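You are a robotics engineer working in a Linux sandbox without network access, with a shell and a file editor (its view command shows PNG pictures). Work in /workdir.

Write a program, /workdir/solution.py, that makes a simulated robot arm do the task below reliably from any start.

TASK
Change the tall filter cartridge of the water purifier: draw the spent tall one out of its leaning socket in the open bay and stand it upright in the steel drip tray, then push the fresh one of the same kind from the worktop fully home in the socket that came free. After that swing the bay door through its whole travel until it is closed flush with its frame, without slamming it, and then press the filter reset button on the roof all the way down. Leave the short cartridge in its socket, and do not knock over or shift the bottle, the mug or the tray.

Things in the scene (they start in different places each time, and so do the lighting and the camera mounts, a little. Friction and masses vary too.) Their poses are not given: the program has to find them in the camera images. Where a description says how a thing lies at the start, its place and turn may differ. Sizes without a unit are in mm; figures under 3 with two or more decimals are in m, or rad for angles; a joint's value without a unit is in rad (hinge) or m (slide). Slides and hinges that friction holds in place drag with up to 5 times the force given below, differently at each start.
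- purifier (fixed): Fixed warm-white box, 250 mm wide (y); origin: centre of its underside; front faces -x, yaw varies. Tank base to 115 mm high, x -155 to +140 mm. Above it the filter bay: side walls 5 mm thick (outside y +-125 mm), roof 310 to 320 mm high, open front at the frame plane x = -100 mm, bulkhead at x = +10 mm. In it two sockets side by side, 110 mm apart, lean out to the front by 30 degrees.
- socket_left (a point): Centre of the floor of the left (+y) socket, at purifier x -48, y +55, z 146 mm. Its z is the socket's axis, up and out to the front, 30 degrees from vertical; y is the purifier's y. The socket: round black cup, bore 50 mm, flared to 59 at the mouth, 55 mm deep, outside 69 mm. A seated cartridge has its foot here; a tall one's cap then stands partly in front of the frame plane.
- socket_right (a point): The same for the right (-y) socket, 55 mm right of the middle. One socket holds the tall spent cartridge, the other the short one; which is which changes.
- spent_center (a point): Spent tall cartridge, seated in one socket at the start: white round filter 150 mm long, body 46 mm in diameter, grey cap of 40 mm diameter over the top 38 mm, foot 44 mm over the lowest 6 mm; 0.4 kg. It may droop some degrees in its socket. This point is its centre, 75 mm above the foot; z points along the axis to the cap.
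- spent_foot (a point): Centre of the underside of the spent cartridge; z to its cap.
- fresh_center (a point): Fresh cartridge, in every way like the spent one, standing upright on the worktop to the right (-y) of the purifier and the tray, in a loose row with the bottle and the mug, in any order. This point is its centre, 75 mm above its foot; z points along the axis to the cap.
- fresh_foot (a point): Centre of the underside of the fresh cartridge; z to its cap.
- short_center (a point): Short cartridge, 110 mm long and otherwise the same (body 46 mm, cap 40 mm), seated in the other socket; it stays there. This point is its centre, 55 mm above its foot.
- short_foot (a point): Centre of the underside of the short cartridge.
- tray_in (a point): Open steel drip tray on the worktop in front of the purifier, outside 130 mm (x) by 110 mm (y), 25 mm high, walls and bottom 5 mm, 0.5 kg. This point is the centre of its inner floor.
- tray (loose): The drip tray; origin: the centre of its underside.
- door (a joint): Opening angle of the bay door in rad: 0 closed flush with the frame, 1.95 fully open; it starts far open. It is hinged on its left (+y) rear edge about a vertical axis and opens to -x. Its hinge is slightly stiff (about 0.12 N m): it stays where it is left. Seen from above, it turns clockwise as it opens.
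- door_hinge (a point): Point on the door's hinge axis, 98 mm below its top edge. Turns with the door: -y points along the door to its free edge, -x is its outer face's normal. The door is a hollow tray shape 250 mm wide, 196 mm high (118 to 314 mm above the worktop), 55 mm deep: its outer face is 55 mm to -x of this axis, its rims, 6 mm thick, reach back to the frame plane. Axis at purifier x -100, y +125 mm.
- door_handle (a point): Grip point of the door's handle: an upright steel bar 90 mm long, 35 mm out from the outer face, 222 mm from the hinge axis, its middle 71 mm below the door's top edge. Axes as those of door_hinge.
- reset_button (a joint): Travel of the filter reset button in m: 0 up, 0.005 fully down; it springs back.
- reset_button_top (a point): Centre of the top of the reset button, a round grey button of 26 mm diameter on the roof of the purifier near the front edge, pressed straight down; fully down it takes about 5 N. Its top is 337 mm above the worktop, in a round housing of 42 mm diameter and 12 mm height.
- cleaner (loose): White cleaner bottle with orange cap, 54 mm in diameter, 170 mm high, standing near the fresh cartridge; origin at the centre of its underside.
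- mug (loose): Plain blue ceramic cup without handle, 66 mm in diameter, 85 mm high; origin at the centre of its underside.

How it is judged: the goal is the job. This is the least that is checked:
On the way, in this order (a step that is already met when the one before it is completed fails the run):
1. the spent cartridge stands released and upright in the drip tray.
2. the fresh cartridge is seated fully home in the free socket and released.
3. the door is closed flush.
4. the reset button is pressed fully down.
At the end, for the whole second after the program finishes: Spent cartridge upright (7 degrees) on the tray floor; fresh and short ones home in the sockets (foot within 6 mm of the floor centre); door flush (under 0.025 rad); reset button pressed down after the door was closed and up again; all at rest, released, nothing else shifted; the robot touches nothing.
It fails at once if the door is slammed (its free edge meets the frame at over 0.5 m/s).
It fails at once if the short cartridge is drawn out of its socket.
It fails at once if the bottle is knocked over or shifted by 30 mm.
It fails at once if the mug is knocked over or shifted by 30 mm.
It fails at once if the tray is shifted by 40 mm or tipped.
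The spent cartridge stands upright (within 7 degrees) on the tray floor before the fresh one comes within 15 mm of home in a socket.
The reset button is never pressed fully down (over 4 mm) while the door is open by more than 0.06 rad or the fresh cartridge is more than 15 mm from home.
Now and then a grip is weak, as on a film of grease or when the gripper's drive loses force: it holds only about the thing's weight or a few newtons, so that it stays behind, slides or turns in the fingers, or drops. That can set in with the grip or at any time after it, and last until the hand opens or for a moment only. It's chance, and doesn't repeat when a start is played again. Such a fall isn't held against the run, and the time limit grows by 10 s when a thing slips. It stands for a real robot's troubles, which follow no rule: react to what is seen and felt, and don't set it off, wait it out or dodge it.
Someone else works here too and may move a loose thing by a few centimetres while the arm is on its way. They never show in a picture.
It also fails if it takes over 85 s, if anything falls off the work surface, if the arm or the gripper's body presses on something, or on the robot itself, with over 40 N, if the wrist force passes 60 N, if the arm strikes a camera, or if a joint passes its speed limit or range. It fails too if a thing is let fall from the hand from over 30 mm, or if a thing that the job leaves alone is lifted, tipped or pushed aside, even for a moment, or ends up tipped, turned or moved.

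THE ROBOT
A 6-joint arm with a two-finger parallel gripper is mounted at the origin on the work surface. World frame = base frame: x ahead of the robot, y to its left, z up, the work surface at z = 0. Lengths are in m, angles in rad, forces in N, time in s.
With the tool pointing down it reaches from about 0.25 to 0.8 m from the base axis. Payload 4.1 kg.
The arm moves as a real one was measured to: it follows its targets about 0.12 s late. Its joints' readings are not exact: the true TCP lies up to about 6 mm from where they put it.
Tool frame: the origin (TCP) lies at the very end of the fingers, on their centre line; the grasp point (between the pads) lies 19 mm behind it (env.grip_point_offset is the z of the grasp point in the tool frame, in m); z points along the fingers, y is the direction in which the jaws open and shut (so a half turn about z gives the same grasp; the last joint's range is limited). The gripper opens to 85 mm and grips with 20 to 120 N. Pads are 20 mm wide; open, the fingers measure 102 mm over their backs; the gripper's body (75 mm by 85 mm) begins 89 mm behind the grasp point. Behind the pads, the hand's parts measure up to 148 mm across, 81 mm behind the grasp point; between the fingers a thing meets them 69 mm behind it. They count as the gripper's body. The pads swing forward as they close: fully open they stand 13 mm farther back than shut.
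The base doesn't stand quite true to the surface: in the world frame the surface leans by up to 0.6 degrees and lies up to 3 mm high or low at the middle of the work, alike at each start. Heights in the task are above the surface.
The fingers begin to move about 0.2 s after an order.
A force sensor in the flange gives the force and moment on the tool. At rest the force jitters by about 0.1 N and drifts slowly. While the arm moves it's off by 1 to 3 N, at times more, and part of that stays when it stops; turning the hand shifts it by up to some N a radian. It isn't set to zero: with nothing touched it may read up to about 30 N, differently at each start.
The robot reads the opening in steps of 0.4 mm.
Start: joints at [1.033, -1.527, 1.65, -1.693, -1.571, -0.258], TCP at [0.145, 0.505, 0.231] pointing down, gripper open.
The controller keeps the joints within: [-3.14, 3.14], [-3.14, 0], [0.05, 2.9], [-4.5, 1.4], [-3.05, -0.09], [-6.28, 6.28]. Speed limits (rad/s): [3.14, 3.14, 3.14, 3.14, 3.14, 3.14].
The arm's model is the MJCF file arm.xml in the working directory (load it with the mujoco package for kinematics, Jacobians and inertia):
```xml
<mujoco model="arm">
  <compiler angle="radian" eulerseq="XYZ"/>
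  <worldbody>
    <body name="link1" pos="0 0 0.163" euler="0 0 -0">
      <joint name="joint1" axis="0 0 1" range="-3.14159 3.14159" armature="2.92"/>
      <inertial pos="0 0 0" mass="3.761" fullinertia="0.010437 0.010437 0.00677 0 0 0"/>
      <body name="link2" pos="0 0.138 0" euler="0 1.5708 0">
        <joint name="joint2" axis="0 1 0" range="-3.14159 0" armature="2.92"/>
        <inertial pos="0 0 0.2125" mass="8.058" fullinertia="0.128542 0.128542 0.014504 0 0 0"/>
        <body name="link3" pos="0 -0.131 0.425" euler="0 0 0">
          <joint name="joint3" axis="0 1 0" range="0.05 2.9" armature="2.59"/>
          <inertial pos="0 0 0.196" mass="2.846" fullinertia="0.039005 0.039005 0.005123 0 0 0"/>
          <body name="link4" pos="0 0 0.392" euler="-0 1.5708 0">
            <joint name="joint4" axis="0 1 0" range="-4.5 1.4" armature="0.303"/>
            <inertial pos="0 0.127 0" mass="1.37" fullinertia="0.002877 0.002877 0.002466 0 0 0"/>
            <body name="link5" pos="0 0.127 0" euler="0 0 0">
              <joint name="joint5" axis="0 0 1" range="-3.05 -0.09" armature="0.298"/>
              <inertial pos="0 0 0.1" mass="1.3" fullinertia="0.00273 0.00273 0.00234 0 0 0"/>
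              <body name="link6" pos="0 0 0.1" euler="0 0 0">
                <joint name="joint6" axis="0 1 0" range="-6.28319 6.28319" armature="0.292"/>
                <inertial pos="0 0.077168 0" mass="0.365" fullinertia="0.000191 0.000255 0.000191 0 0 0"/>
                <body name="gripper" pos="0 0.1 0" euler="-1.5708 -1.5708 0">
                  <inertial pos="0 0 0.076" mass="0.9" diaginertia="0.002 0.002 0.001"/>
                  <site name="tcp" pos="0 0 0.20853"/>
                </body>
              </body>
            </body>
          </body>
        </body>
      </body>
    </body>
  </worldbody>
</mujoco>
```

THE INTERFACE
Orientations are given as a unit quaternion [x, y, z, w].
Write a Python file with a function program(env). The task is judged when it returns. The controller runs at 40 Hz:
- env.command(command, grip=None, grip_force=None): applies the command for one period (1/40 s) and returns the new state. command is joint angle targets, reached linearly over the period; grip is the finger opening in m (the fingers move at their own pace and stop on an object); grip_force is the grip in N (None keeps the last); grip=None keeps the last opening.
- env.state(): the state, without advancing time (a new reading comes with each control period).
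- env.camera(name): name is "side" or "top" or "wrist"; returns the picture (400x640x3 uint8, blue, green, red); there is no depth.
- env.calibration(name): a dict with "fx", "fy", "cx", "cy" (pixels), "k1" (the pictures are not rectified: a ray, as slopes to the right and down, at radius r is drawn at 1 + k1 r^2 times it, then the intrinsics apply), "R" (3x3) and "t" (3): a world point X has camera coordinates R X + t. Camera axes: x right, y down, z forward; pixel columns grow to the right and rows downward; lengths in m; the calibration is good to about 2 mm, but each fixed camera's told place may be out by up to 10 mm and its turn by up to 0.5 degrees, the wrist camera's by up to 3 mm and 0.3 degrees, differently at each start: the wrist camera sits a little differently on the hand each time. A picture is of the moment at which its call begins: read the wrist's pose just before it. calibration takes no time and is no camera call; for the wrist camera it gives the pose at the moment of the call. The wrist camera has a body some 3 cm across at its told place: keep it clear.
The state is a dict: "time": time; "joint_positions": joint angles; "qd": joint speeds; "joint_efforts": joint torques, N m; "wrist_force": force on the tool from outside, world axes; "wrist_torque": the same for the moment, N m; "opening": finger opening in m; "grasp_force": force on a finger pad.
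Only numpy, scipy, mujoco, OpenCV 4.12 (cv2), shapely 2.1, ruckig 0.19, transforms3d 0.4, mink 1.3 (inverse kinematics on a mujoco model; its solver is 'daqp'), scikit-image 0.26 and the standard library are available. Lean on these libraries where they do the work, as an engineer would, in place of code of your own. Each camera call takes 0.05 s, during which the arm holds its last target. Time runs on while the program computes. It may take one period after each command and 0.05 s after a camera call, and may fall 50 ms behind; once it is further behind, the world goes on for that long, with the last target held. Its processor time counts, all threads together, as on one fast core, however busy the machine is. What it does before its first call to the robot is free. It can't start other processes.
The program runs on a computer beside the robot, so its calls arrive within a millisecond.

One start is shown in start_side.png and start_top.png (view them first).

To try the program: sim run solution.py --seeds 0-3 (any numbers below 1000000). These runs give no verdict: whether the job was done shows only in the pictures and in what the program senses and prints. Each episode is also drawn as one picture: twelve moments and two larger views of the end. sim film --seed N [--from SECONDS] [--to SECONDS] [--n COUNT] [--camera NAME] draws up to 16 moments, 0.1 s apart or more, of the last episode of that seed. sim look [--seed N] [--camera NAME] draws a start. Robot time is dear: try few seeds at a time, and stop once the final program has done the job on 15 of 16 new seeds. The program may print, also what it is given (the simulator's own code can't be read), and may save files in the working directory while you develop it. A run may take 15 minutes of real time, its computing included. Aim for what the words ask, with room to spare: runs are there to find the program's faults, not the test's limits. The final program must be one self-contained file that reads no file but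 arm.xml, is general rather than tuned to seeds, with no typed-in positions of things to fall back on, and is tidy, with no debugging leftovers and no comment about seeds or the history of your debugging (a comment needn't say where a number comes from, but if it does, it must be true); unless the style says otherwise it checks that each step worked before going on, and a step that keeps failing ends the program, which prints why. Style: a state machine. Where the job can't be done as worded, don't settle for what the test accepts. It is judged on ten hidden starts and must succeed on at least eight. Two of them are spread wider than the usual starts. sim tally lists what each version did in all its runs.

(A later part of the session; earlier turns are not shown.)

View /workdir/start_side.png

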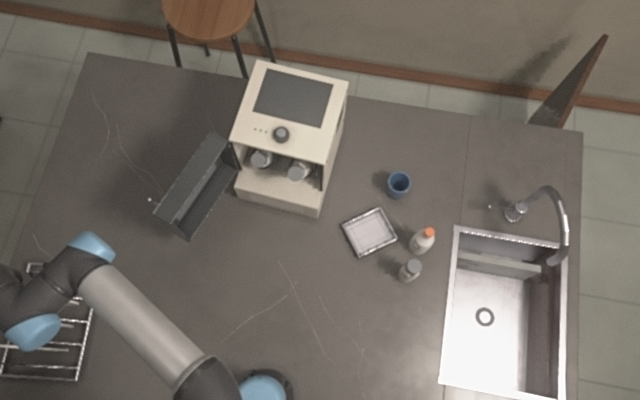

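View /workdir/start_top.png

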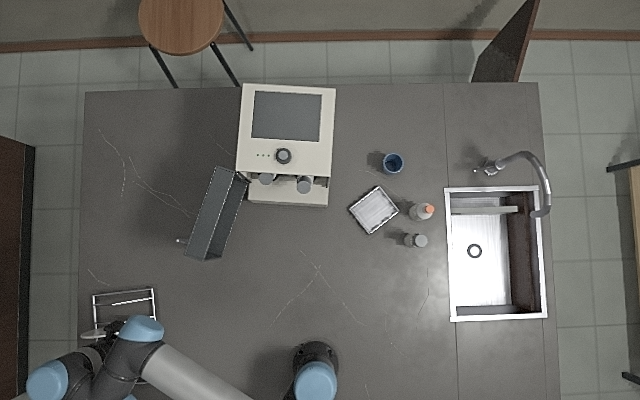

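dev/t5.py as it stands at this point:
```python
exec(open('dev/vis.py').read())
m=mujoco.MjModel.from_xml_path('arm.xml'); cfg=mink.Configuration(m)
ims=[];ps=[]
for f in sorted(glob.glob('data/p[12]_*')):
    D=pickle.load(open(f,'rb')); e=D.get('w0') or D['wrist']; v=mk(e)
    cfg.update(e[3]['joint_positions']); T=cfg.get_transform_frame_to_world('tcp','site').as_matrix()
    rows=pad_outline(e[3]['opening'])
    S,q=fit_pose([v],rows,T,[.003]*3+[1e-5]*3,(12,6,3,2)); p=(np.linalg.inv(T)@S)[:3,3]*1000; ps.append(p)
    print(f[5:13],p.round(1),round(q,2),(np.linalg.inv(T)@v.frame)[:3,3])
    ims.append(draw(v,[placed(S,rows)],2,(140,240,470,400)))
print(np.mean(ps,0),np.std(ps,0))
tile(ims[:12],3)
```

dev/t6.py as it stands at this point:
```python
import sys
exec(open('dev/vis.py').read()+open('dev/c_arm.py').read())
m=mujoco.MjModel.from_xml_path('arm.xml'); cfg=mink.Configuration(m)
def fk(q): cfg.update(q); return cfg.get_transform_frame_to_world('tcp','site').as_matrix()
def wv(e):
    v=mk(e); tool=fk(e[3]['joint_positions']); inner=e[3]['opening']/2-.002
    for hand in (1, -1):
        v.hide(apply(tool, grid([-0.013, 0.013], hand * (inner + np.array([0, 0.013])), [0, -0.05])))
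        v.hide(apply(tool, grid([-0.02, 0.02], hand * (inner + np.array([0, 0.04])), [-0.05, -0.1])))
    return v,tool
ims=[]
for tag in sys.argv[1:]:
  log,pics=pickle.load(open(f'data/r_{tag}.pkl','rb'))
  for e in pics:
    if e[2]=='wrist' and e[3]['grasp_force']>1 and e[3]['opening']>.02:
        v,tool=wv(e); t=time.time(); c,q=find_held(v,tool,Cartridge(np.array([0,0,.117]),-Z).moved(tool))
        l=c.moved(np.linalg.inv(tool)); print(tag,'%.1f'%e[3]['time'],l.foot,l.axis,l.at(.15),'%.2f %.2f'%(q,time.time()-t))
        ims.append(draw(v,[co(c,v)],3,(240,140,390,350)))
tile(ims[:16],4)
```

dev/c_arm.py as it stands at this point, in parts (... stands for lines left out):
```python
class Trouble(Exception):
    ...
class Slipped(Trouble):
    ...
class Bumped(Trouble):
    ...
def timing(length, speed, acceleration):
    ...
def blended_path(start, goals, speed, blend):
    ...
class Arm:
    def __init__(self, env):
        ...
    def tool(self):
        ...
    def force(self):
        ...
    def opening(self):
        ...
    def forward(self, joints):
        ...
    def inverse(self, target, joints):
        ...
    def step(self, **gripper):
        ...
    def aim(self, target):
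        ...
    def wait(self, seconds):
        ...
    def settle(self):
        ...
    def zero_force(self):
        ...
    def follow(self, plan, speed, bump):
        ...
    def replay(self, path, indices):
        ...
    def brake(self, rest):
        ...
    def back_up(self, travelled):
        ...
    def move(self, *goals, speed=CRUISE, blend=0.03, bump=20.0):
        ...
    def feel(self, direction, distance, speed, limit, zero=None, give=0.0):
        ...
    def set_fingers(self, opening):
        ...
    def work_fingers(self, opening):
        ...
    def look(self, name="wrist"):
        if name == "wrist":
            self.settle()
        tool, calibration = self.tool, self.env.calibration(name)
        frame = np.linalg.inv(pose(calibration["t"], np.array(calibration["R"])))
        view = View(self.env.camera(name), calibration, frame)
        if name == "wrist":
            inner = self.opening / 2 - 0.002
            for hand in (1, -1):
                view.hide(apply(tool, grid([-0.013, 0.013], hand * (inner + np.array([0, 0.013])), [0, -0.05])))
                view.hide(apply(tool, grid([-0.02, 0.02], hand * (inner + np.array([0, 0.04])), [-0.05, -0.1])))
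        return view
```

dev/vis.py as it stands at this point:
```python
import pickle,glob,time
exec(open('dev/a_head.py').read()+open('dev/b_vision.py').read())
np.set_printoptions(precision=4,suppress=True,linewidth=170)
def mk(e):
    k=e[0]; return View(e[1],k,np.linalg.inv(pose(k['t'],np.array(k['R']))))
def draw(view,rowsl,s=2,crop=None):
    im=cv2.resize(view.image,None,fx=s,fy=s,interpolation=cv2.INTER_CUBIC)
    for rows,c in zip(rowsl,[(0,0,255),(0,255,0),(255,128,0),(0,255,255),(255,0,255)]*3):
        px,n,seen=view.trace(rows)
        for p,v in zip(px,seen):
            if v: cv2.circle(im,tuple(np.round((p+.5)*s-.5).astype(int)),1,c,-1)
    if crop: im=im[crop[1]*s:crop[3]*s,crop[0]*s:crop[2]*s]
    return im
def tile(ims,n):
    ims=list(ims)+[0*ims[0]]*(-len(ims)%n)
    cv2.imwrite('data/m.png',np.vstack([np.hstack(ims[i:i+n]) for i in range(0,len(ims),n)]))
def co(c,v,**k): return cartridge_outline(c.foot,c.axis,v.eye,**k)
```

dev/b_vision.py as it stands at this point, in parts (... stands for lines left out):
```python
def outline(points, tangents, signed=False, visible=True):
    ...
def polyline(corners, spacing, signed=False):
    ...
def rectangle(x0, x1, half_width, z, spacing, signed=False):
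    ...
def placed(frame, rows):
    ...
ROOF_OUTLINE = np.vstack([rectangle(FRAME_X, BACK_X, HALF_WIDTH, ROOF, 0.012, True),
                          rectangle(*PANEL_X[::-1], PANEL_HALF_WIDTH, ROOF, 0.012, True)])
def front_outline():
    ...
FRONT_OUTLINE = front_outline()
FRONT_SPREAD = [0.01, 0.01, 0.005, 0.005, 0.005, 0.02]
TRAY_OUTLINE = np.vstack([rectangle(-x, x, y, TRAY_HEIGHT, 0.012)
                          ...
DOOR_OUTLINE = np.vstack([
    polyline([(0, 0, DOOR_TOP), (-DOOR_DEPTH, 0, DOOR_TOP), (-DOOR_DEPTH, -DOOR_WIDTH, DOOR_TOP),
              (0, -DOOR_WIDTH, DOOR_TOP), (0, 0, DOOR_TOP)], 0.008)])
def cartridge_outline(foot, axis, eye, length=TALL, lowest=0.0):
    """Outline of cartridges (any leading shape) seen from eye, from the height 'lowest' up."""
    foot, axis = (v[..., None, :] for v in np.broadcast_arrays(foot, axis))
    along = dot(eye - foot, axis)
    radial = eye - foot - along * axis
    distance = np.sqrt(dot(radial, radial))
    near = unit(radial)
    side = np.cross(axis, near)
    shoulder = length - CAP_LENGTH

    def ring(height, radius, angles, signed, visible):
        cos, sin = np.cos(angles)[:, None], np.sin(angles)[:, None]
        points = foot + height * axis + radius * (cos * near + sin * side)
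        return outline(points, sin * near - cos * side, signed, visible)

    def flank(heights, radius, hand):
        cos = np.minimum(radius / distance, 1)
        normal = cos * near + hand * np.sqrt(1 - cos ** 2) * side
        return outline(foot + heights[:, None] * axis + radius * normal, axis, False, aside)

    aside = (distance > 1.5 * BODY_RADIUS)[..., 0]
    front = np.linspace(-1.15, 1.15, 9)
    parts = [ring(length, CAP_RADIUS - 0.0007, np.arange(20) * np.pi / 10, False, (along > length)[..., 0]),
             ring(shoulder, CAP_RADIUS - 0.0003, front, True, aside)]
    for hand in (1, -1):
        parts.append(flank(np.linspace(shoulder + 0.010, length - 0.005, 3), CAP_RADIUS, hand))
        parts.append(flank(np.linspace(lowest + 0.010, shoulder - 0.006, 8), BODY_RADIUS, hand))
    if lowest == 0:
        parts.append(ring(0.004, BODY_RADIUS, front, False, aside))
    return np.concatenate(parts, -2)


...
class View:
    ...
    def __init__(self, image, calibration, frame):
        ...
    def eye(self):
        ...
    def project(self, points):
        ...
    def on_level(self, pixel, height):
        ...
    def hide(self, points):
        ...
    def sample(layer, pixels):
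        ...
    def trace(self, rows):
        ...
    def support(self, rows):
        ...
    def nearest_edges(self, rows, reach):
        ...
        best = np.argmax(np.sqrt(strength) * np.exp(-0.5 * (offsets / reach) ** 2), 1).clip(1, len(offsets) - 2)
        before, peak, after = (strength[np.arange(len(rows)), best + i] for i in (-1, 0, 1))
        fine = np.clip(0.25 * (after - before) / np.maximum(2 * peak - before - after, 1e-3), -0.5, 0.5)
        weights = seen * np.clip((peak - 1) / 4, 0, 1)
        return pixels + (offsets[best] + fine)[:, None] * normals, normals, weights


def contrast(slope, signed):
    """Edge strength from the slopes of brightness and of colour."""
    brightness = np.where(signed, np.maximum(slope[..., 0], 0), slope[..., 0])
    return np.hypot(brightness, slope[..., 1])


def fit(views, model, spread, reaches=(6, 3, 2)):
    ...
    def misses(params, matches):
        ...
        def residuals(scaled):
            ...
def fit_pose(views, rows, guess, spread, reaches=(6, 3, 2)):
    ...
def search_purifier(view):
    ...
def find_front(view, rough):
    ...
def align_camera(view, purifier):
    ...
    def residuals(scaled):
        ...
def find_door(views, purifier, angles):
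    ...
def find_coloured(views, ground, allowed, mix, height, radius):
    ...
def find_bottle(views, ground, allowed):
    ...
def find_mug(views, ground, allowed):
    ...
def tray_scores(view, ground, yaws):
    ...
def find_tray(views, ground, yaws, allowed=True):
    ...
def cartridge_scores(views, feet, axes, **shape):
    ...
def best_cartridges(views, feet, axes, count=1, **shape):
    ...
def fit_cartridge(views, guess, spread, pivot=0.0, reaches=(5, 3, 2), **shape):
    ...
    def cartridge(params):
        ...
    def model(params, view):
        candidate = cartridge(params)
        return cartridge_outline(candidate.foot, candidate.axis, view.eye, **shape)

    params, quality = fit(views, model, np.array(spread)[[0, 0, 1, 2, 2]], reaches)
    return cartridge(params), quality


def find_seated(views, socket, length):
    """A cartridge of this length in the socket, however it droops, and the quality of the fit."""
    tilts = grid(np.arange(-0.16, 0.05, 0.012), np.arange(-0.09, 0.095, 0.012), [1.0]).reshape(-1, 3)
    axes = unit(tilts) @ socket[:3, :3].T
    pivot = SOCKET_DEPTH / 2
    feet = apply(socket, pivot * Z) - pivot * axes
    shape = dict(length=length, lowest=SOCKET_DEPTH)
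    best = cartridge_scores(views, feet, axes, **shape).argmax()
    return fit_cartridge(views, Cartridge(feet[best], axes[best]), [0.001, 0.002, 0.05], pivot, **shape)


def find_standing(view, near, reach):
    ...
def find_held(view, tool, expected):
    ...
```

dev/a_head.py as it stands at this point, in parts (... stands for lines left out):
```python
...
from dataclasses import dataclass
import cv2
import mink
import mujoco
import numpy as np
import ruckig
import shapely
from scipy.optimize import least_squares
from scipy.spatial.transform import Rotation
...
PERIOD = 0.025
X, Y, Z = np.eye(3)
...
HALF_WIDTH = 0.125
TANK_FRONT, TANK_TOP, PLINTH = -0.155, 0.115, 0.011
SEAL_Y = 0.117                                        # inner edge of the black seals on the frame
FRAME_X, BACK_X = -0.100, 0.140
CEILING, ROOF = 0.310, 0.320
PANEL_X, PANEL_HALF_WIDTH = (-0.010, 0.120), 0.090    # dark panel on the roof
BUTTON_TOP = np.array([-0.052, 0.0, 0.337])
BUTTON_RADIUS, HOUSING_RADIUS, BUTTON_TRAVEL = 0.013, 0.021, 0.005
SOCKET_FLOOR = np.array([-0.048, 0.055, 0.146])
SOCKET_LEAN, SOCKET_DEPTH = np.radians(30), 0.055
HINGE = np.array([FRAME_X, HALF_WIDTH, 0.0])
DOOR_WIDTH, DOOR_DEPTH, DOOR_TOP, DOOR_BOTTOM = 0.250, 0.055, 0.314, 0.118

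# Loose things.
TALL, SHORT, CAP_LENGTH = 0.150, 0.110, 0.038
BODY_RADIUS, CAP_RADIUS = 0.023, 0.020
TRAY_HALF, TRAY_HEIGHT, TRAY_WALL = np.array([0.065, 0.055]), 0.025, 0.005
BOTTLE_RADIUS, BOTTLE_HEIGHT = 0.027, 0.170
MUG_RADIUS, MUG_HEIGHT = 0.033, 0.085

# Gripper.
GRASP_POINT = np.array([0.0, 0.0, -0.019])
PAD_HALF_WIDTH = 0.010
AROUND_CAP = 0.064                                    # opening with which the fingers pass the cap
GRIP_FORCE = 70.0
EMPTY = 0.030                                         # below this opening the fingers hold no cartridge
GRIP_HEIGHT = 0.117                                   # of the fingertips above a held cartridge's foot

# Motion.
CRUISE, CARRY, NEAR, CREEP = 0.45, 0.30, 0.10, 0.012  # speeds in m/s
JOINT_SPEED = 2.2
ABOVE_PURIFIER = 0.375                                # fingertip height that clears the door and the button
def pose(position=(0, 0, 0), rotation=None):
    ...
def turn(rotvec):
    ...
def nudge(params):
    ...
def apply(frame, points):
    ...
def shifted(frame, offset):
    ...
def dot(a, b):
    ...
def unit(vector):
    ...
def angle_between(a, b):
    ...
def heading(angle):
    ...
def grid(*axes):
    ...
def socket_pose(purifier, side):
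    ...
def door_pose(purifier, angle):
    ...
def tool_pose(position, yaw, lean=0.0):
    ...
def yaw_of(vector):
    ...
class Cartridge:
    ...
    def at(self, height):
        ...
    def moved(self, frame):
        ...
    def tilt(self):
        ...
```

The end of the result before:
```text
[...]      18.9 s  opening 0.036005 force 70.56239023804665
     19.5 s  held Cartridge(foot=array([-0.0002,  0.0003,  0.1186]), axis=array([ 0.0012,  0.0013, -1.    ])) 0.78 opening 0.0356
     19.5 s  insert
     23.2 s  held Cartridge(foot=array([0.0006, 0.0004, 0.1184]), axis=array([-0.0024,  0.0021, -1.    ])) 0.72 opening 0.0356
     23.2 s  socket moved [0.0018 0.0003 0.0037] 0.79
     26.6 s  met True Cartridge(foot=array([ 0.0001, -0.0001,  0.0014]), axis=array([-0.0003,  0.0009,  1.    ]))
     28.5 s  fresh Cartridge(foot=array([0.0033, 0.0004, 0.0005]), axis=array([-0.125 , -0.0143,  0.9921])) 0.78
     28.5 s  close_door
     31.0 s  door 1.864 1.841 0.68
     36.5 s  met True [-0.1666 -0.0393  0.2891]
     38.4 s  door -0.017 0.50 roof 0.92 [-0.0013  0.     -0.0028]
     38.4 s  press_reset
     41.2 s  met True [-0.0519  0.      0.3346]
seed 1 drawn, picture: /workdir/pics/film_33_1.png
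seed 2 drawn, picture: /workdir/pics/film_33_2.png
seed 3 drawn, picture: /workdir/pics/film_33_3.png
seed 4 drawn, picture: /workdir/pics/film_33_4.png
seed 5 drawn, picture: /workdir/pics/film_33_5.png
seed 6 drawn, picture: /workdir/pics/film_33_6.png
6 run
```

```bash
cd /workdir; cat > dev/lib.py <<'E'
import sys
exec(open('dev/vis.py').read()+open('dev/c_arm.py').read())
m=mujoco.MjModel.from_xml_path('arm.xml'); cfg=mink.Configuration(m)
def fk(q): cfg.update(q); return cfg.get_transform_frame_to_world('tcp','site').as_matrix()
def wv(e):
    v=mk(e); tool=fk(e[3]['joint_positions']); inner=e[3]['opening']/2-.002
    for hand in (1, -1):
        v.hide(apply(tool, grid([-0.013, 0.013], hand * (inner + np.array([0, 0.013])), [0, -0.05])))
        v.hide(apply(tool, grid([-0.02, 0.02], hand * (inner + np.array([0, 0.04])), [-0.05, -0.1])))
    return v,tool
def load(tag): return pickle.load(open(f'data/r_{tag}.pkl','rb'))
def tags(): return sys.argv[1:] or [f[7:12] for f in sorted(glob.glob('data/r_*'))]
def start(pics):
    top,side=mk(pics[0]),mk(pics[1]); P=search_purifier(top); P,q=fit_pose([top],ROOF_OUTLINE,P,[.01,.01,.001,.001,.001,.05])
    v,_=wv(pics[2]); P,q=find_front(v,P); align_camera(top,P); align_camera(side,P); return top,side,v,P
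E
cat > dev/t7.py <<'E'
exec(open('dev/lib.py').read())
ims=[]
for tag in tags():
    log,pics=load(tag); top,side,v,P=start(pics); r=[]
    for s in (1,-1):
        for L in (TALL,SHORT):
            c,q=find_seated([v],socket_pose(P,s),L); r.append(co(c,v,length=L,lowest=.055))
            print(tag,s,L,'%.2f'%q,[round(float(cartridge_scores([w],c.foot,c.axis,length=L,lowest=.055)),2) for w in (v,top,side)],c.moved(np.linalg.inv(socket_pose(P,s))).axis)
    ims.append(draw(v,r,3,(180,170,440,350)))
tile(ims[:6],2)
E
python dev/t7.py 94874 98045 97095 58498 81355 78330
```

View /workdir/data/m.png

```text
94874 1 0.15 0.62 [0.55, 0.33, 0.5] [-0.0865  0.0233  0.996 ]
94874 1 0.11 0.66 [0.48, 0.3, 0.41] [-0.1129  0.0232  0.9933]
94874 -1 0.15 0.67 [0.5, 0.11, 0.13] [-0.1637  0.0632  0.9845]
94874 -1 0.11 0.63 [0.68, 0.25, 0.4] [ 0.0065 -0.0137  0.9999]
98045 1 0.15 0.55 [0.65, 0.57, 0.46] [-0.0134  0.0212  0.9997]
98045 1 0.11 0.59 [0.47, 0.34, 0.43] [-0.1087  0.0196  0.9939]
98045 -1 0.15 0.72 [0.67, 0.12, 0.16] [-0.1661  0.0669  0.9838]
98045 -1 0.11 0.63 [0.83, 0.26, 0.58] [ 0.0161 -0.0245  0.9996]
97095 1 0.15 0.49 [0.51, 0.61, 0.49] [-0.089  -0.0127  0.9959]
97095 1 0.11 0.47 [0.57, 0.37, 0.38] [-0.0829 -0.0062  0.9965]
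97095 -1 0.15 0.48 [0.61, 0.06, 0.08] [-0.1769  0.0786  0.9811]
97095 -1 0.11 0.59 [0.82, 0.47, 0.56] [ 0.0104 -0.0368  0.9993]
58498 1 0.15 0.50 [0.65, 0.12, 0.11] [-0.1761 -0.0404  0.9835]
58498 1 0.11 0.60 [0.85, 0.41, 0.49] [0.015  0.0202 0.9997]
58498 -1 0.15 0.54 [0.62, 0.37, 0.33] [-0.08   -0.0311  0.9963]
58498 -1 0.11 0.48 [0.62, 0.18, 0.33] [-0.059  -0.0133  0.9982]
81355 1 0.15 0.79 [0.61, 0.49, 0.56] [-0.1213  0.0044  0.9926]
81355 1 0.11 0.73 [0.56, 0.34, 0.31] [-0.0693  0.011   0.9975]
81355 -1 0.15 0.66 [0.54, 0.1, 0.19] [-0.1686  0.0687  0.9833]
81355 -1 0.11 0.82 [0.75, 0.21, 0.45] [ 0.0137 -0.0203  0.9997]
78330 1 0.15 0.90 [0.58, 0.4, 0.56] [-0.0892 -0.0048  0.996 ]
78330 1 0.11 0.44 [0.57, 0.21, 0.13] [0.0078 0.0278 0.9996]
78330 -1 0.15 0.60 [0.57, 0.16, 0.23] [-0.1676  0.0538  0.9844]
78330 -1 0.11 0.53 [0.84, 0.35, 0.59] [ 0.0131 -0.0029  0.9999]
```

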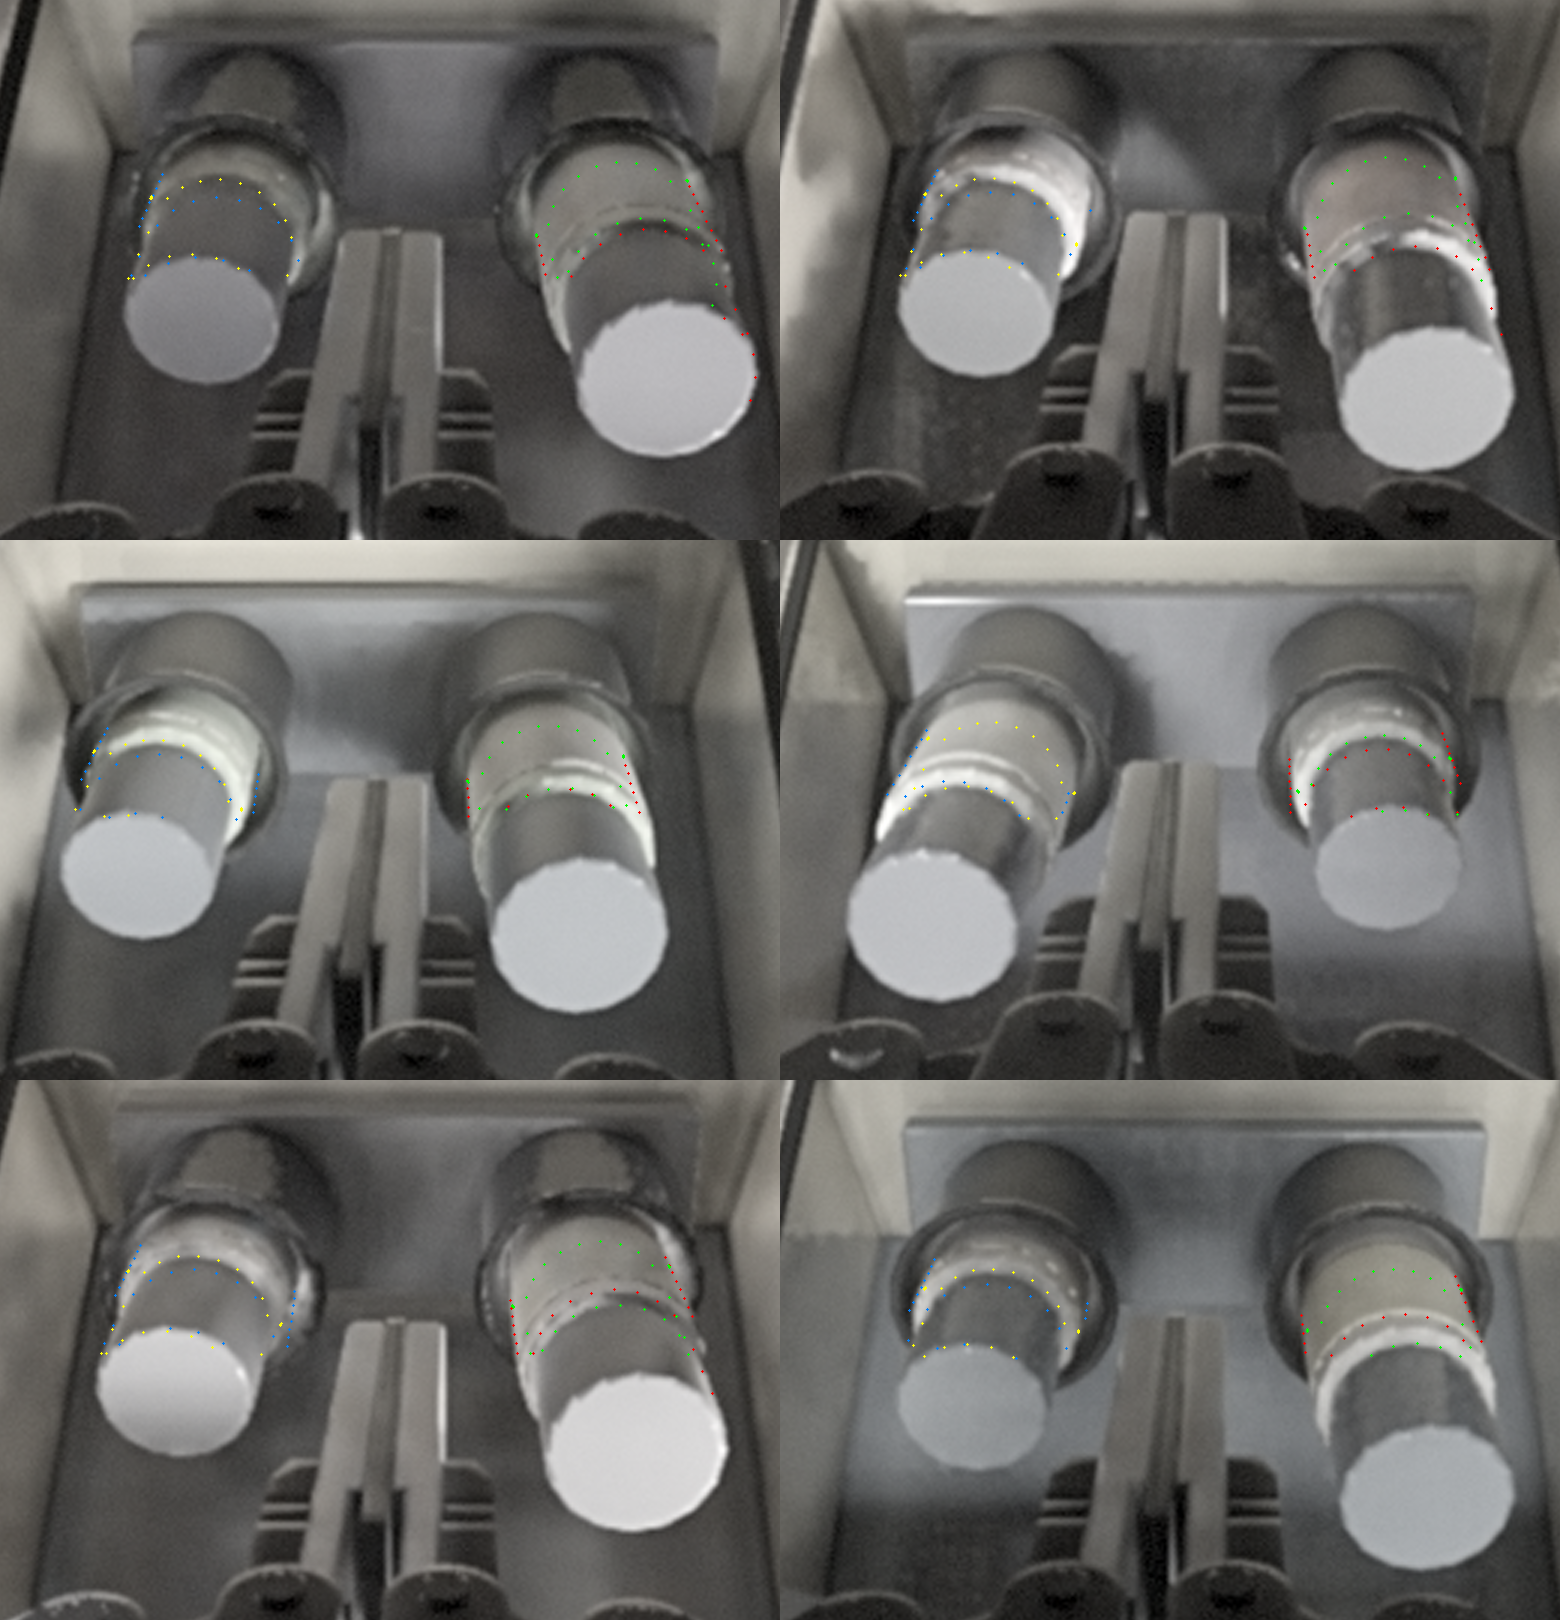

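```bash
cd /workdir; python - <<'E'
s=open('dev/c_arm.py').read()
a=s.index("            inner = self.opening / 2 - 0.002"); b=s.index("        return view")
s=s[:a]+"            hide_fingers(view, tool, self.opening)\n"+s[b:]
open('dev/c_arm.py','w').write(s)
s=open('dev/b_vision.py').read()
s=s.replace('''def contrast(slope''','''def hide_fingers(view, tool, opening):
    setback = 0.013 * (max(opening, 0) / FULLY_OPEN) ** 2.5
    for half_width, thickness, front, back in ((0.011, 0.011, 0.0, 0.05), (0.008, 0.022, 0.043, 0.08),
                                               (0.017, 0.030, 0.074, 0.11), (0.012, 0.060, 0.088, 0.12)):
        for hand in (1, -1):
            across = hand * (opening / 2 + np.array([-0.001, thickness]))
            view.hide(apply(tool, grid([-half_width, half_width], across, -setback - np.array([front, back]))))


def contrast(slope''')
open('dev/b_vision.py','w').write(s)
s=open('dev/a_head.py').read()
s=s.replace("PAD_HALF_WIDTH = 0.010\n","PAD_HALF_WIDTH = 0.011\nFULLY_OPEN = 0.085\n")
open('dev/a_head.py','w').write(s)
s=open('dev/lib.py').read()
a=s.index("; inner="); b=s.index("    return v,tool")
s=s[:a]+"; hide_fingers(v,tool,e[3]['opening'])\n"+s[b:]
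open('dev/lib.py','w').write(s)
E
cat > dev/t8.py <<'E'
exec(open('dev/lib.py').read())
log,pics=load('77971'); ims=[]
for i in (2,3,4,7):
    v,t=wv(pics[i]); im=v.image.copy(); im[v.clear==0,2]+=50; ims.append(im)
v,t=wv(pics[5]); v2,_=wv(pics[6]); v3,_=wv(pics[7]); v4,_=wv(pics[8]); vs=[v,v2,v3,v4]
c,q=fit_cartridge(vs,Cartridge(np.array([.4385,-.4124,.003]),Z),[.003,.003,.01]); print(c,q)
u=[]
for w in (v,v2):
    near=np.arctan2(*(w.eye-c.foot)[1::-1]); A,H=np.meshgrid(near+np.linspace(-1.5,1.5,320),np.arange(.17,-.03,-.0005))
    im=w.sample(w.image,w.project(c.foot+.023*heading(A)+H[...,None]*c.axis)).copy()
    for h in range(0,160,10): im[340-2*h,:12 if h%50 else 30]=(0,0,255)
    u.append(im)
ims.append(np.hstack(u)); ims.append(draw(v,[co(c,v)],4,(70,200,230,300))[:400])
tile(ims,3)
E
python dev/t8.py
```

View /workdir/data/m.png

```text
Cartridge(foot=array([ 0.4391, -0.4129,  0.0036]), axis=array([-0.0029,  0.0065,  1.    ])) 0.7707289893819829
```

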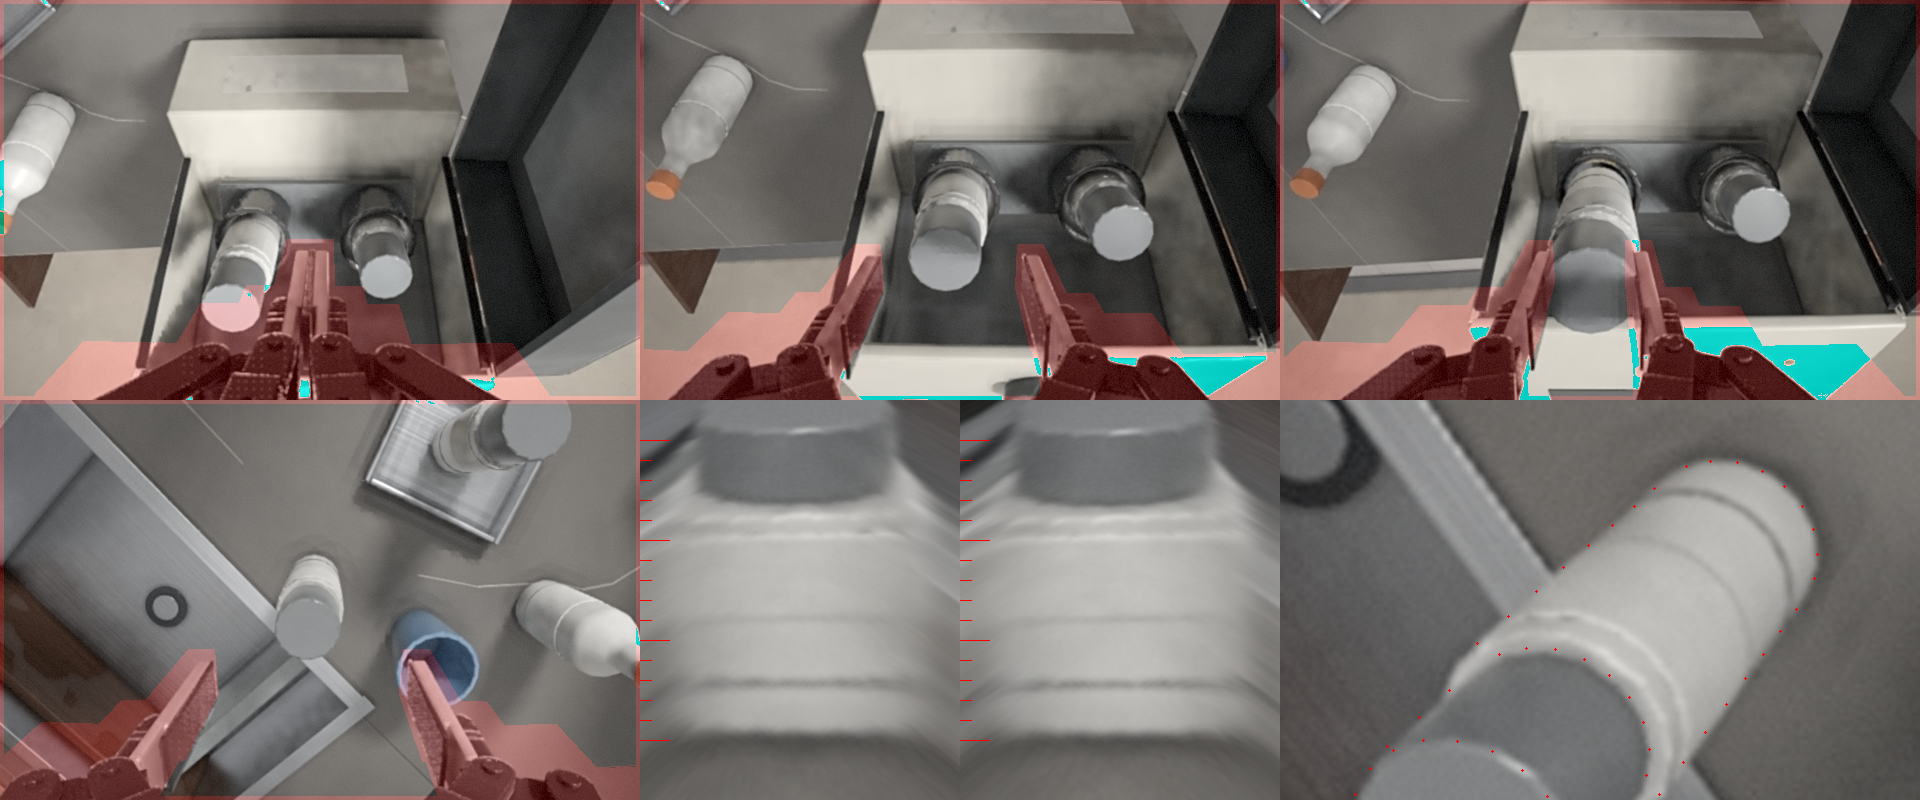

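```bash
cd /workdir; python - <<'E'
s=open('dev/b_vision.py').read()
s=s.replace('''((0.011, 0.011, 0.0, 0.05), (0.008, 0.022, 0.043, 0.08),
                                               (0.017, 0.030, 0.074, 0.11), (0.012, 0.060, 0.088, 0.12)):''','''((0.009, 0.009, 0.0, 0.05), (0.005, 0.015, 0.046, 0.07),
                                               (0.017, 0.020, 0.088, 0.11), (0.012, 0.045, 0.088, 0.12)):''')
s=s.replace('''        parts.append(ring(0.004, BODY_RADIUS, front, False, aside))''','''        parts += [ring(0.004, BODY_RADIUS, front, False, aside), ring(SEAM, BODY_RADIUS, front, True, aside)]''')
s=s.replace('''    parts = [ring(length, CAP_RADIUS - 0.0007, np.arange(20) * np.pi / 10, False, (along > length)[..., 0]),
''','''    around = np.arange(20) * np.pi / 10
    parts = [ring(length, CAP_RADIUS - 0.0007, around, False, (along > length)[..., 0] | (np.cos(around) > 0)),
''')
a=s.index('def find_seated')
s=s[:a]+'''def seated_candidates(socket, lifts=(0.0,)):
    """Feet and axes of a cartridge in the socket, for all the ways it may droop."""
    droop, sway, lift = grid(np.arange(-0.14, 0.03, 0.012), np.arange(-0.048, 0.05, 0.016), lifts).reshape(-1, 3).T
    axes = unit(np.column_stack([droop, sway, np.ones_like(droop)])) @ socket[:3, :3].T
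    return apply(socket, SOCKET_DEPTH / 2 * Z) + (lift[:, None] - SOCKET_DEPTH / 2) * axes, axes


def find_tall_side(views, purifier):
    """Which socket holds the tall cartridge, and by how much that fits better than the reverse."""
    def score(side, length):
        feet, axes = seated_candidates(socket_pose(purifier, side))
        return cartridge_scores(views, feet, axes, length=length, lowest=SOCKET_DEPTH).max()

    lead = score(1, TALL) + score(-1, SHORT) - score(-1, TALL) - score(1, SHORT)
    return (1 if lead > 0 else -1), abs(lead)


def find_seated(views, socket, lifts=(0.0,)):
    """A tall cartridge in the socket, and the quality of the fit."""
    guess, _ = best_cartridges(views, *seated_candidates(socket, lifts), lowest=SOCKET_DEPTH)[0]
    return fit_cartridge(views, guess, [0.0004, 0.001, 0.03], SOCKET_DEPTH / 2, lowest=SOCKET_DEPTH)


def find_standing(view, feet):
    """An upright cartridge on one of these points, and the quality of the fit."""
    guess, _ = best_cartridges([view], feet, Z)[0]
    return fit_cartridge([view], guess, [0.004, 0.001, 0.003])


def find_held(view, tool, expected):
    """The cartridge in the fingers, which may have slid or turned between the pads."""
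    height = (apply(tool, GRASP_POINT) - expected.foot) @ expected.axis
    turns, slides, shifts = np.moveaxis(grid(np.arange(-0.7, 0.71, 0.025), np.arange(-0.009, 0.037, 0.003),
                                             np.arange(-0.0075, 0.008, 0.0025)).reshape(-1, 3, 1), 1, 0)
    axes = Rotation.from_rotvec(turns * tool[:3, 1]).apply(expected.axis)
    feet = expected.at(height) - (height + slides) * axes + shifts * np.cross(tool[:3, 1], axes)
    guess, _ = best_cartridges([view], feet, axes)[0]
    fits = [fit_cartridge([view], start, [0.001, 0.0007, 0.006], height) for start in (expected, guess)]
    unmoved, moved = (cartridge_scores([view], found.foot, found.axis) for found, _ in fits)
    return fits[int(moved > unmoved + 0.06)]

'''
open('dev/b_vision.py','w').write(s)
s=open('dev/a_head.py').read()
s=s.replace("BODY_RADIUS, CAP_RADIUS = 0.023, 0.020\n","BODY_RADIUS, CAP_RADIUS = 0.023, 0.020\nSEAM = 0.026                                          # lower edge of the dark line around the body\n")
open('dev/a_head.py','w').write(s)
E
cat > dev/t7.py <<'E'
exec(open('dev/lib.py').read())
for tag in tags():
    log,pics=load(tag); top,side,v,P=start(pics)
    s,lead=find_tall_side([v,top,side],P); print(tag,s,'%.2f'%lead,[round(find_tall_side([w],P)[1],2) for w in (v,top,side)])
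    if tag in('94874','98045'): continue
    v2,_=wv(pics[3]); P,q=fit_pose([v2,v],FRONT_OUTLINE,P,FRONT_SPREAD); S=socket_pose(P,s)
    for vs in ([v],[v2],[v2,v],[wv(pics[11])[0]]):
        c,q=find_seated(vs,S,np.arange(0,.04,.003)); l=c.moved(np.linalg.inv(S)); print('    ',l.foot,l.axis,'%.2f'%q, 'empty %.2f'%find_seated(vs,socket_pose(P,-s))[1])
E
python dev/t7.py; python - <<'E'
s=open('/workdir/dev/t6.py').read()
s="exec(open('dev/lib.py').read())\n"+s[s.index('ims=[]'):].replace('sys.argv[1:]','tags()')
open('/workdir/dev/t6.py','w').write(s)
E
python dev/t6.py
```

View /workdir/data/m.png

```text
58498 -1 0.41 [np.float64(0.78), np.float64(0.39), np.float64(0.22)]
     [ 0.0033 -0.      0.0036] [-0.135   0.002   0.9908] 0.75 empty 0.26
     [0.0033 0.0001 0.0032] [-0.135  -0.003   0.9908] 0.71 empty 0.39
     [ 0.0032 -0.      0.0033] [-0.1339 -0.0017  0.991 ] 0.73 empty 0.23
     [ 0.0033 -0.      0.0032] [-0.1342  0.0014  0.991 ] 0.71 empty 0.35
77971 -1 0.45 [np.float64(0.73), np.float64(0.34), np.float64(0.14)]
     [ 0.0016 -0.0002  0.0092] [-0.087   0.0134  0.9961] 0.79 empty 0.32
     [0.0015 0.0001 0.0032] [-0.0603 -0.0021  0.9982] 0.76 empty 0.22
     [0.0015 0.0001 0.0032] [-0.0609 -0.0006  0.9981] 0.73 empty 0.33
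     [0.0031 0.0004 0.006 ] [-0.1437 -0.0137  0.9895] 0.71 empty 0.33
78330 1 0.25 [np.float64(0.71), np.float64(0.44), np.float64(0.04)]
     [ 0.0013 -0.      0.0063] [-0.0604  0.0015  0.9982] 0.71 empty 0.41
     [ 0.001  -0.0001  0.0031] [-0.0438  0.003   0.999 ] 0.71 empty 0.25
     [ 0.0012 -0.      0.0059] [-0.0557  0.001   0.9984] 0.77 empty 0.27
     [0.0025 0.0002 0.0061] [-0.1178 -0.012   0.993 ] 0.74 empty 0.40
81355 1 0.20 [np.float64(0.73), np.float64(0.09), np.float64(0.18)]
     [ 0.003  -0.0003  0.0004] [-0.1075  0.0095  0.9942] 0.55 empty 0.41
     [ 0.0031 -0.0002  0.0034] [-0.1274  0.0067  0.9918] 0.71 empty 0.31
     [ 0.0031 -0.0003  0.0037] [-0.1284  0.0065  0.9917] 0.74 empty 0.35
     [ 0.0013 -0.      0.0004] [-0.0476  0.0016  0.9989] 0.67 empty 0.46
94874 1 0.28 [np.float64(0.58), np.float64(0.19), np.float64(0.28)]
97095 1 0.36 [np.float64(0.77), np.float64(0.37), np.float64(0.17)]
     [ 0.0026 -0.      0.0067] [-0.1247  0.002   0.9922] 0.76 empty 0.31
     [ 0.0028 -0.0001  0.0034] [-0.1161  0.0035  0.9932] 0.61 empty 0.36
     [ 0.0028 -0.      0.0037] [-0.1164  0.0032  0.9932] 0.61 empty 0.37
     [ 0.0026 -0.0003  0.0067] [-0.1219  0.011   0.9925] 0.78 empty 0.37
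98045 1 0.49 [np.float64(0.75), np.float64(0.49), np.float64(0.28)]
58498 8.6 [0.0003 0.0003 0.1169] [-0.0014  0.0011 -1.    ] [ 0.0001  0.0005 -0.0331] 0.70 0.23
58498 11.2 [-0.0003  0.0006  0.117 ] [ 0.0017 -0.0009 -1.    ] [-0.0001  0.0005 -0.033 ] 0.71 0.21
58498 19.4 [-0.     -0.      0.1168] [-0.0022 -0.0002 -1.    ] [-0.0003 -0.     -0.0332] 0.74 0.20
58498 22.9 [0.0016 0.0003 0.1081] [ 0.0262 -0.0015 -0.9997] [ 0.0055  0.0001 -0.0418] 0.64 0.17
77971 8.6 [0.0025 0.0012 0.1168] [-0.0085 -0.0031 -1.    ] [ 0.0012  0.0007 -0.0332] 0.70 0.19
77971 11.4 [0.001  0.0013 0.1172] [-0.0028 -0.0012 -1.    ] [ 0.0006  0.0011 -0.0328] 0.68 0.20
77971 19.5 [0.0002 0.0003 0.1172] [ 0.0023  0.0021 -1.    ] [ 0.0006  0.0006 -0.0328] 0.71 0.21
77971 23.1 [0.0012 0.     0.117 ] [-0.0024  0.0014 -1.    ] [ 0.0008  0.0003 -0.033 ] 0.71 0.20
78330 8.8 [0.0001 0.0003 0.1169] [ 0.0015 -0.0002 -1.    ] [ 0.0003  0.0002 -0.0331] 0.63 0.19
78330 11.7 [-0.0002  0.0004  0.1169] [ 0.0009  0.0005 -1.    ] [-0.0001  0.0005 -0.0331] 0.72 0.18
78330 19.5 [0.     0.0004 0.1172] [ 0.0005  0.0005 -1.    ] [ 0.0001  0.0005 -0.0328] 0.68 0.20
78330 23.2 [0.0009 0.0006 0.1172] [-0.0012  0.0013 -1.    ] [ 0.0008  0.0008 -0.0328] 0.79 0.19
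81355 8.5 [-0.0007  0.0006  0.1172] [ 0.0065 -0.0009 -1.    ] [ 0.0002  0.0005 -0.0328] 0.68 0.18
81355 11.0 [-0.0011  0.0004  0.1172] [ 0.0063 -0.0006 -1.    ] [-0.0002  0.0003 -0.0328] 0.53 0.22
81355 19.6 [0.0004 0.0004 0.117 ] [ 0.0004  0.0004 -1.    ] [ 0.0004  0.0005 -0.033 ] 0.81 0.19
81355 23.5 [0.0009 0.0002 0.117 ] [-0.005   0.0007 -1.    ] [ 0.0002  0.0004 -0.033 ] 0.75 0.21
97095 8.9 [-0.0007 -0.0009  0.117 ] [ 0.004   0.0024 -1.    ] [-0.0001 -0.0005 -0.033 ] 0.56 0.21
97095 11.5 [-0.0013 -0.0012  0.1111] [ 0.0279  0.0022 -0.9996] [ 0.0029 -0.0008 -0.0388] 0.66 0.21
97095 19.8 [ 0.0006 -0.0012  0.1172] [ 0.001   0.0015 -1.    ] [ 0.0007 -0.0009 -0.0328] 0.64 0.17
97095 23.4 [ 0.0007 -0.0005  0.1168] [-0.0032 -0.0007 -1.    ] [ 0.0002 -0.0006 -0.0332] 0.65 0.20
```

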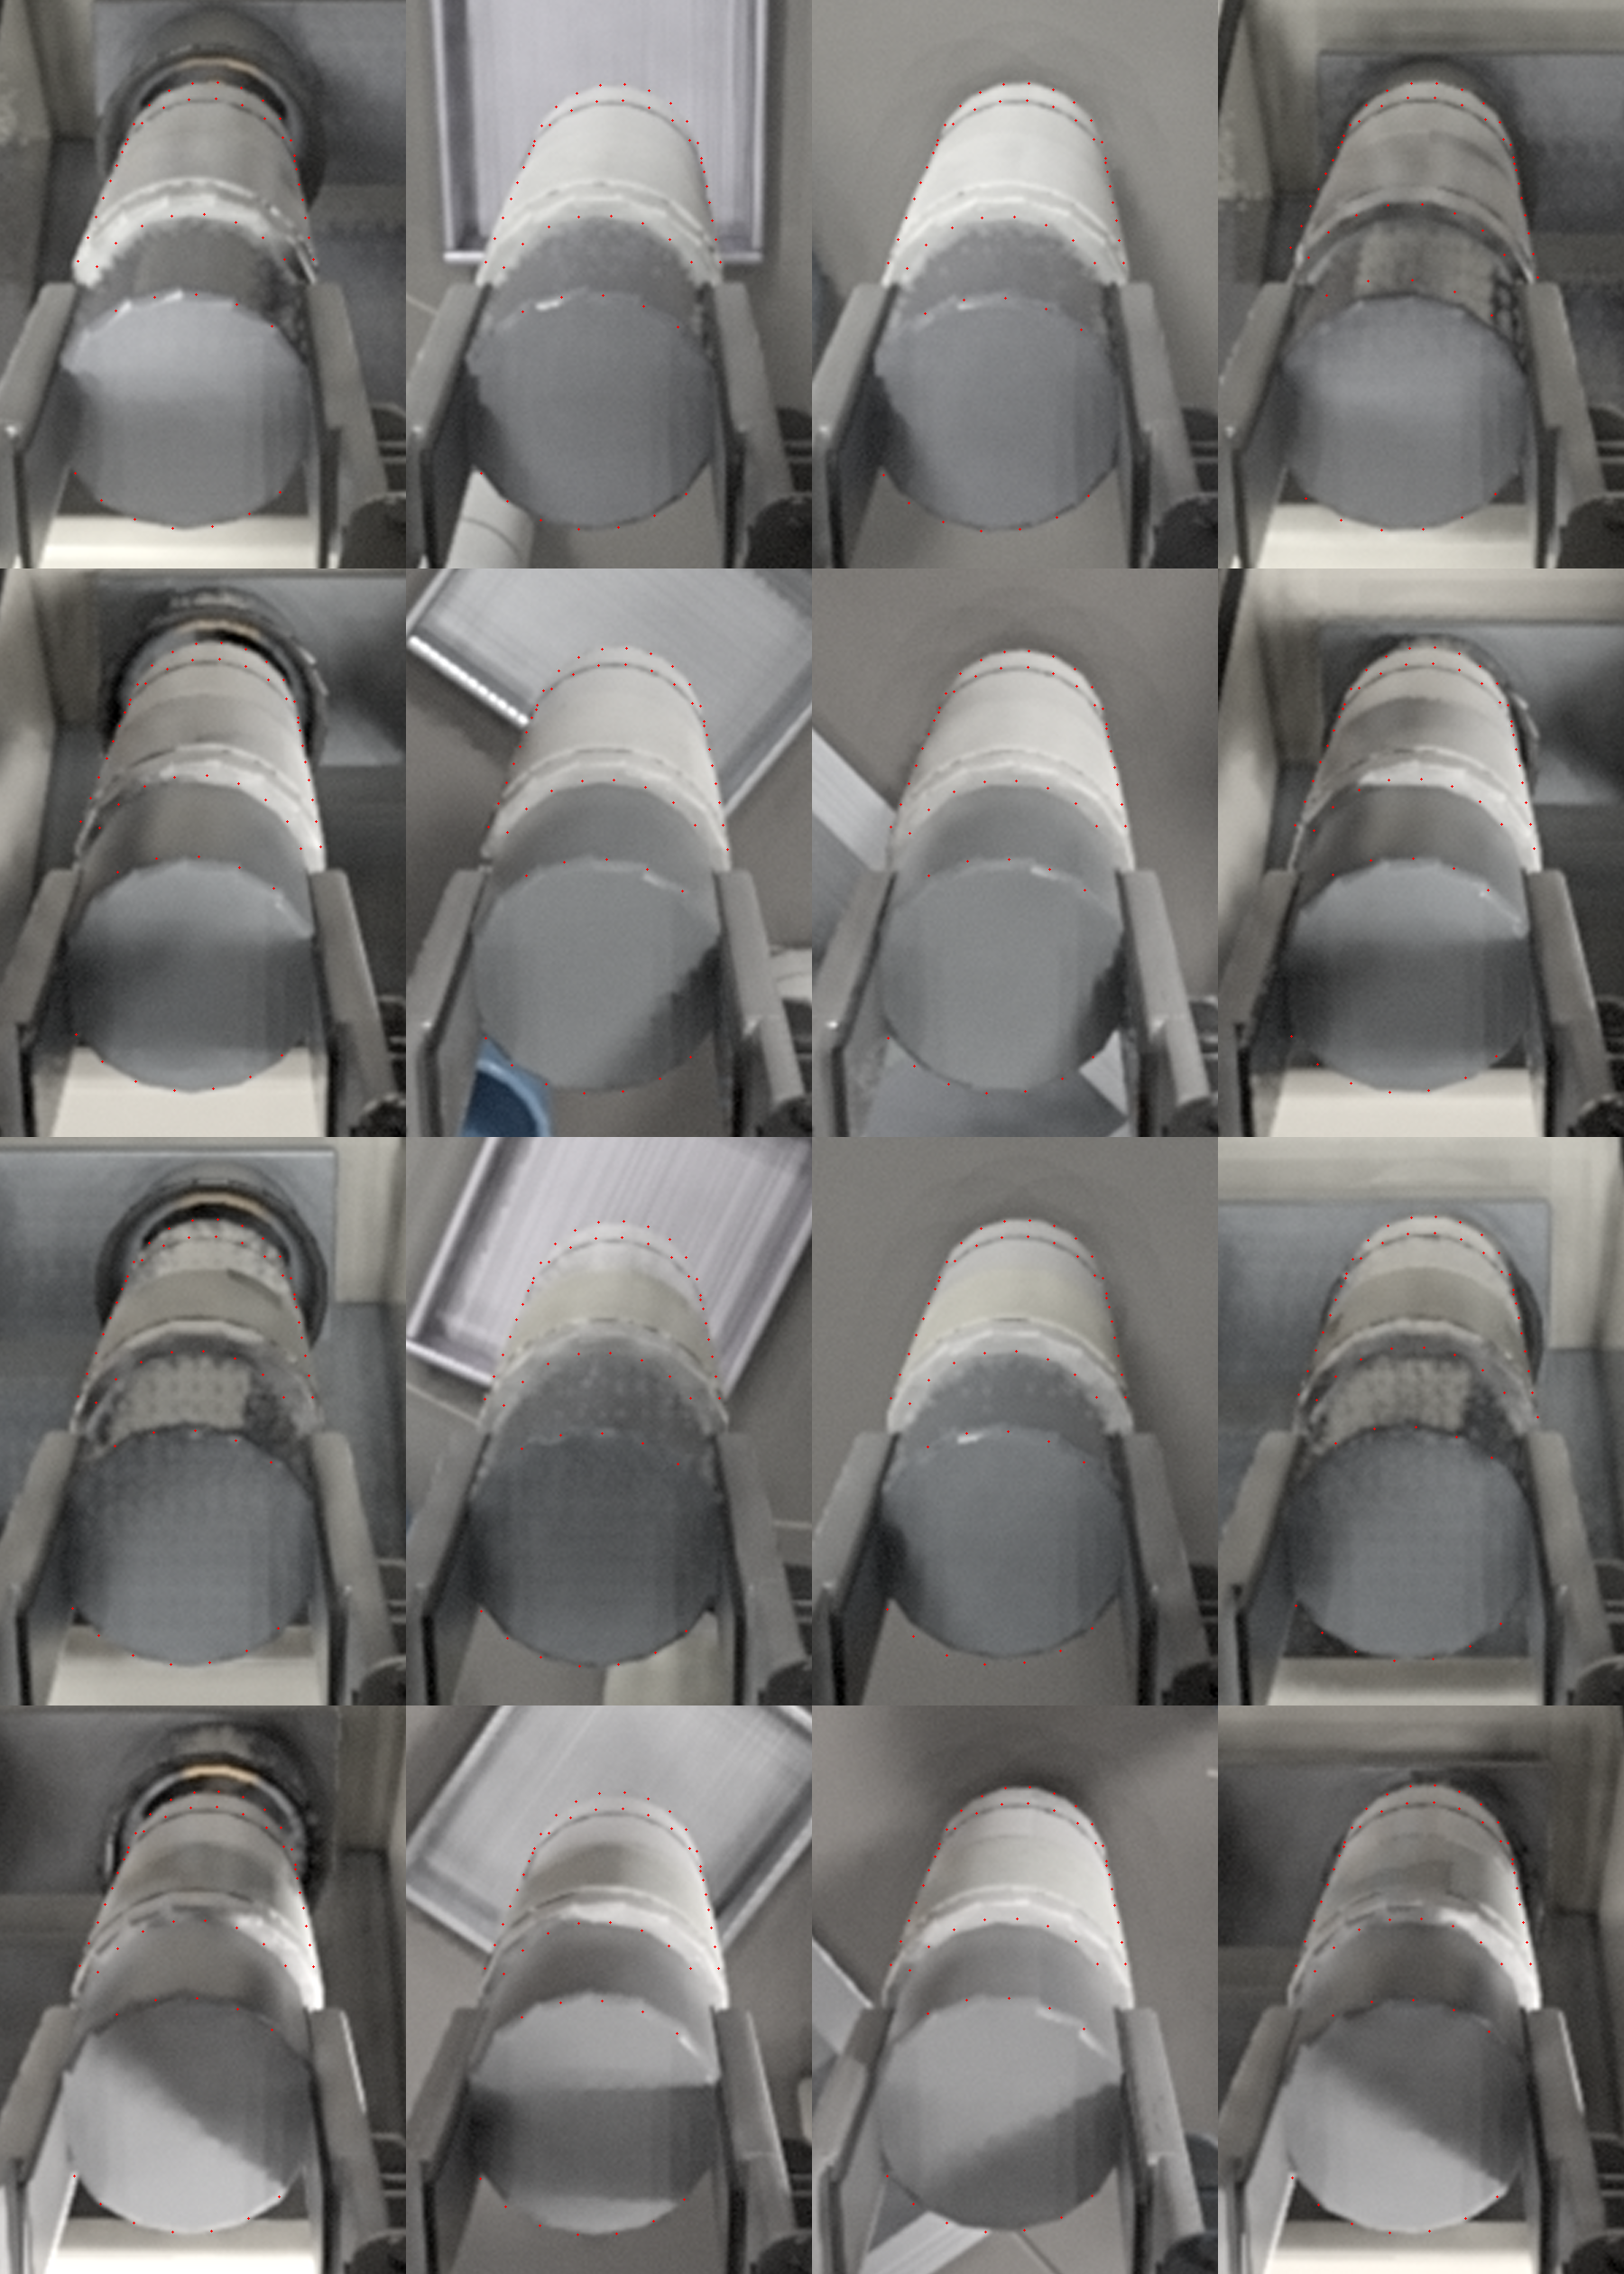

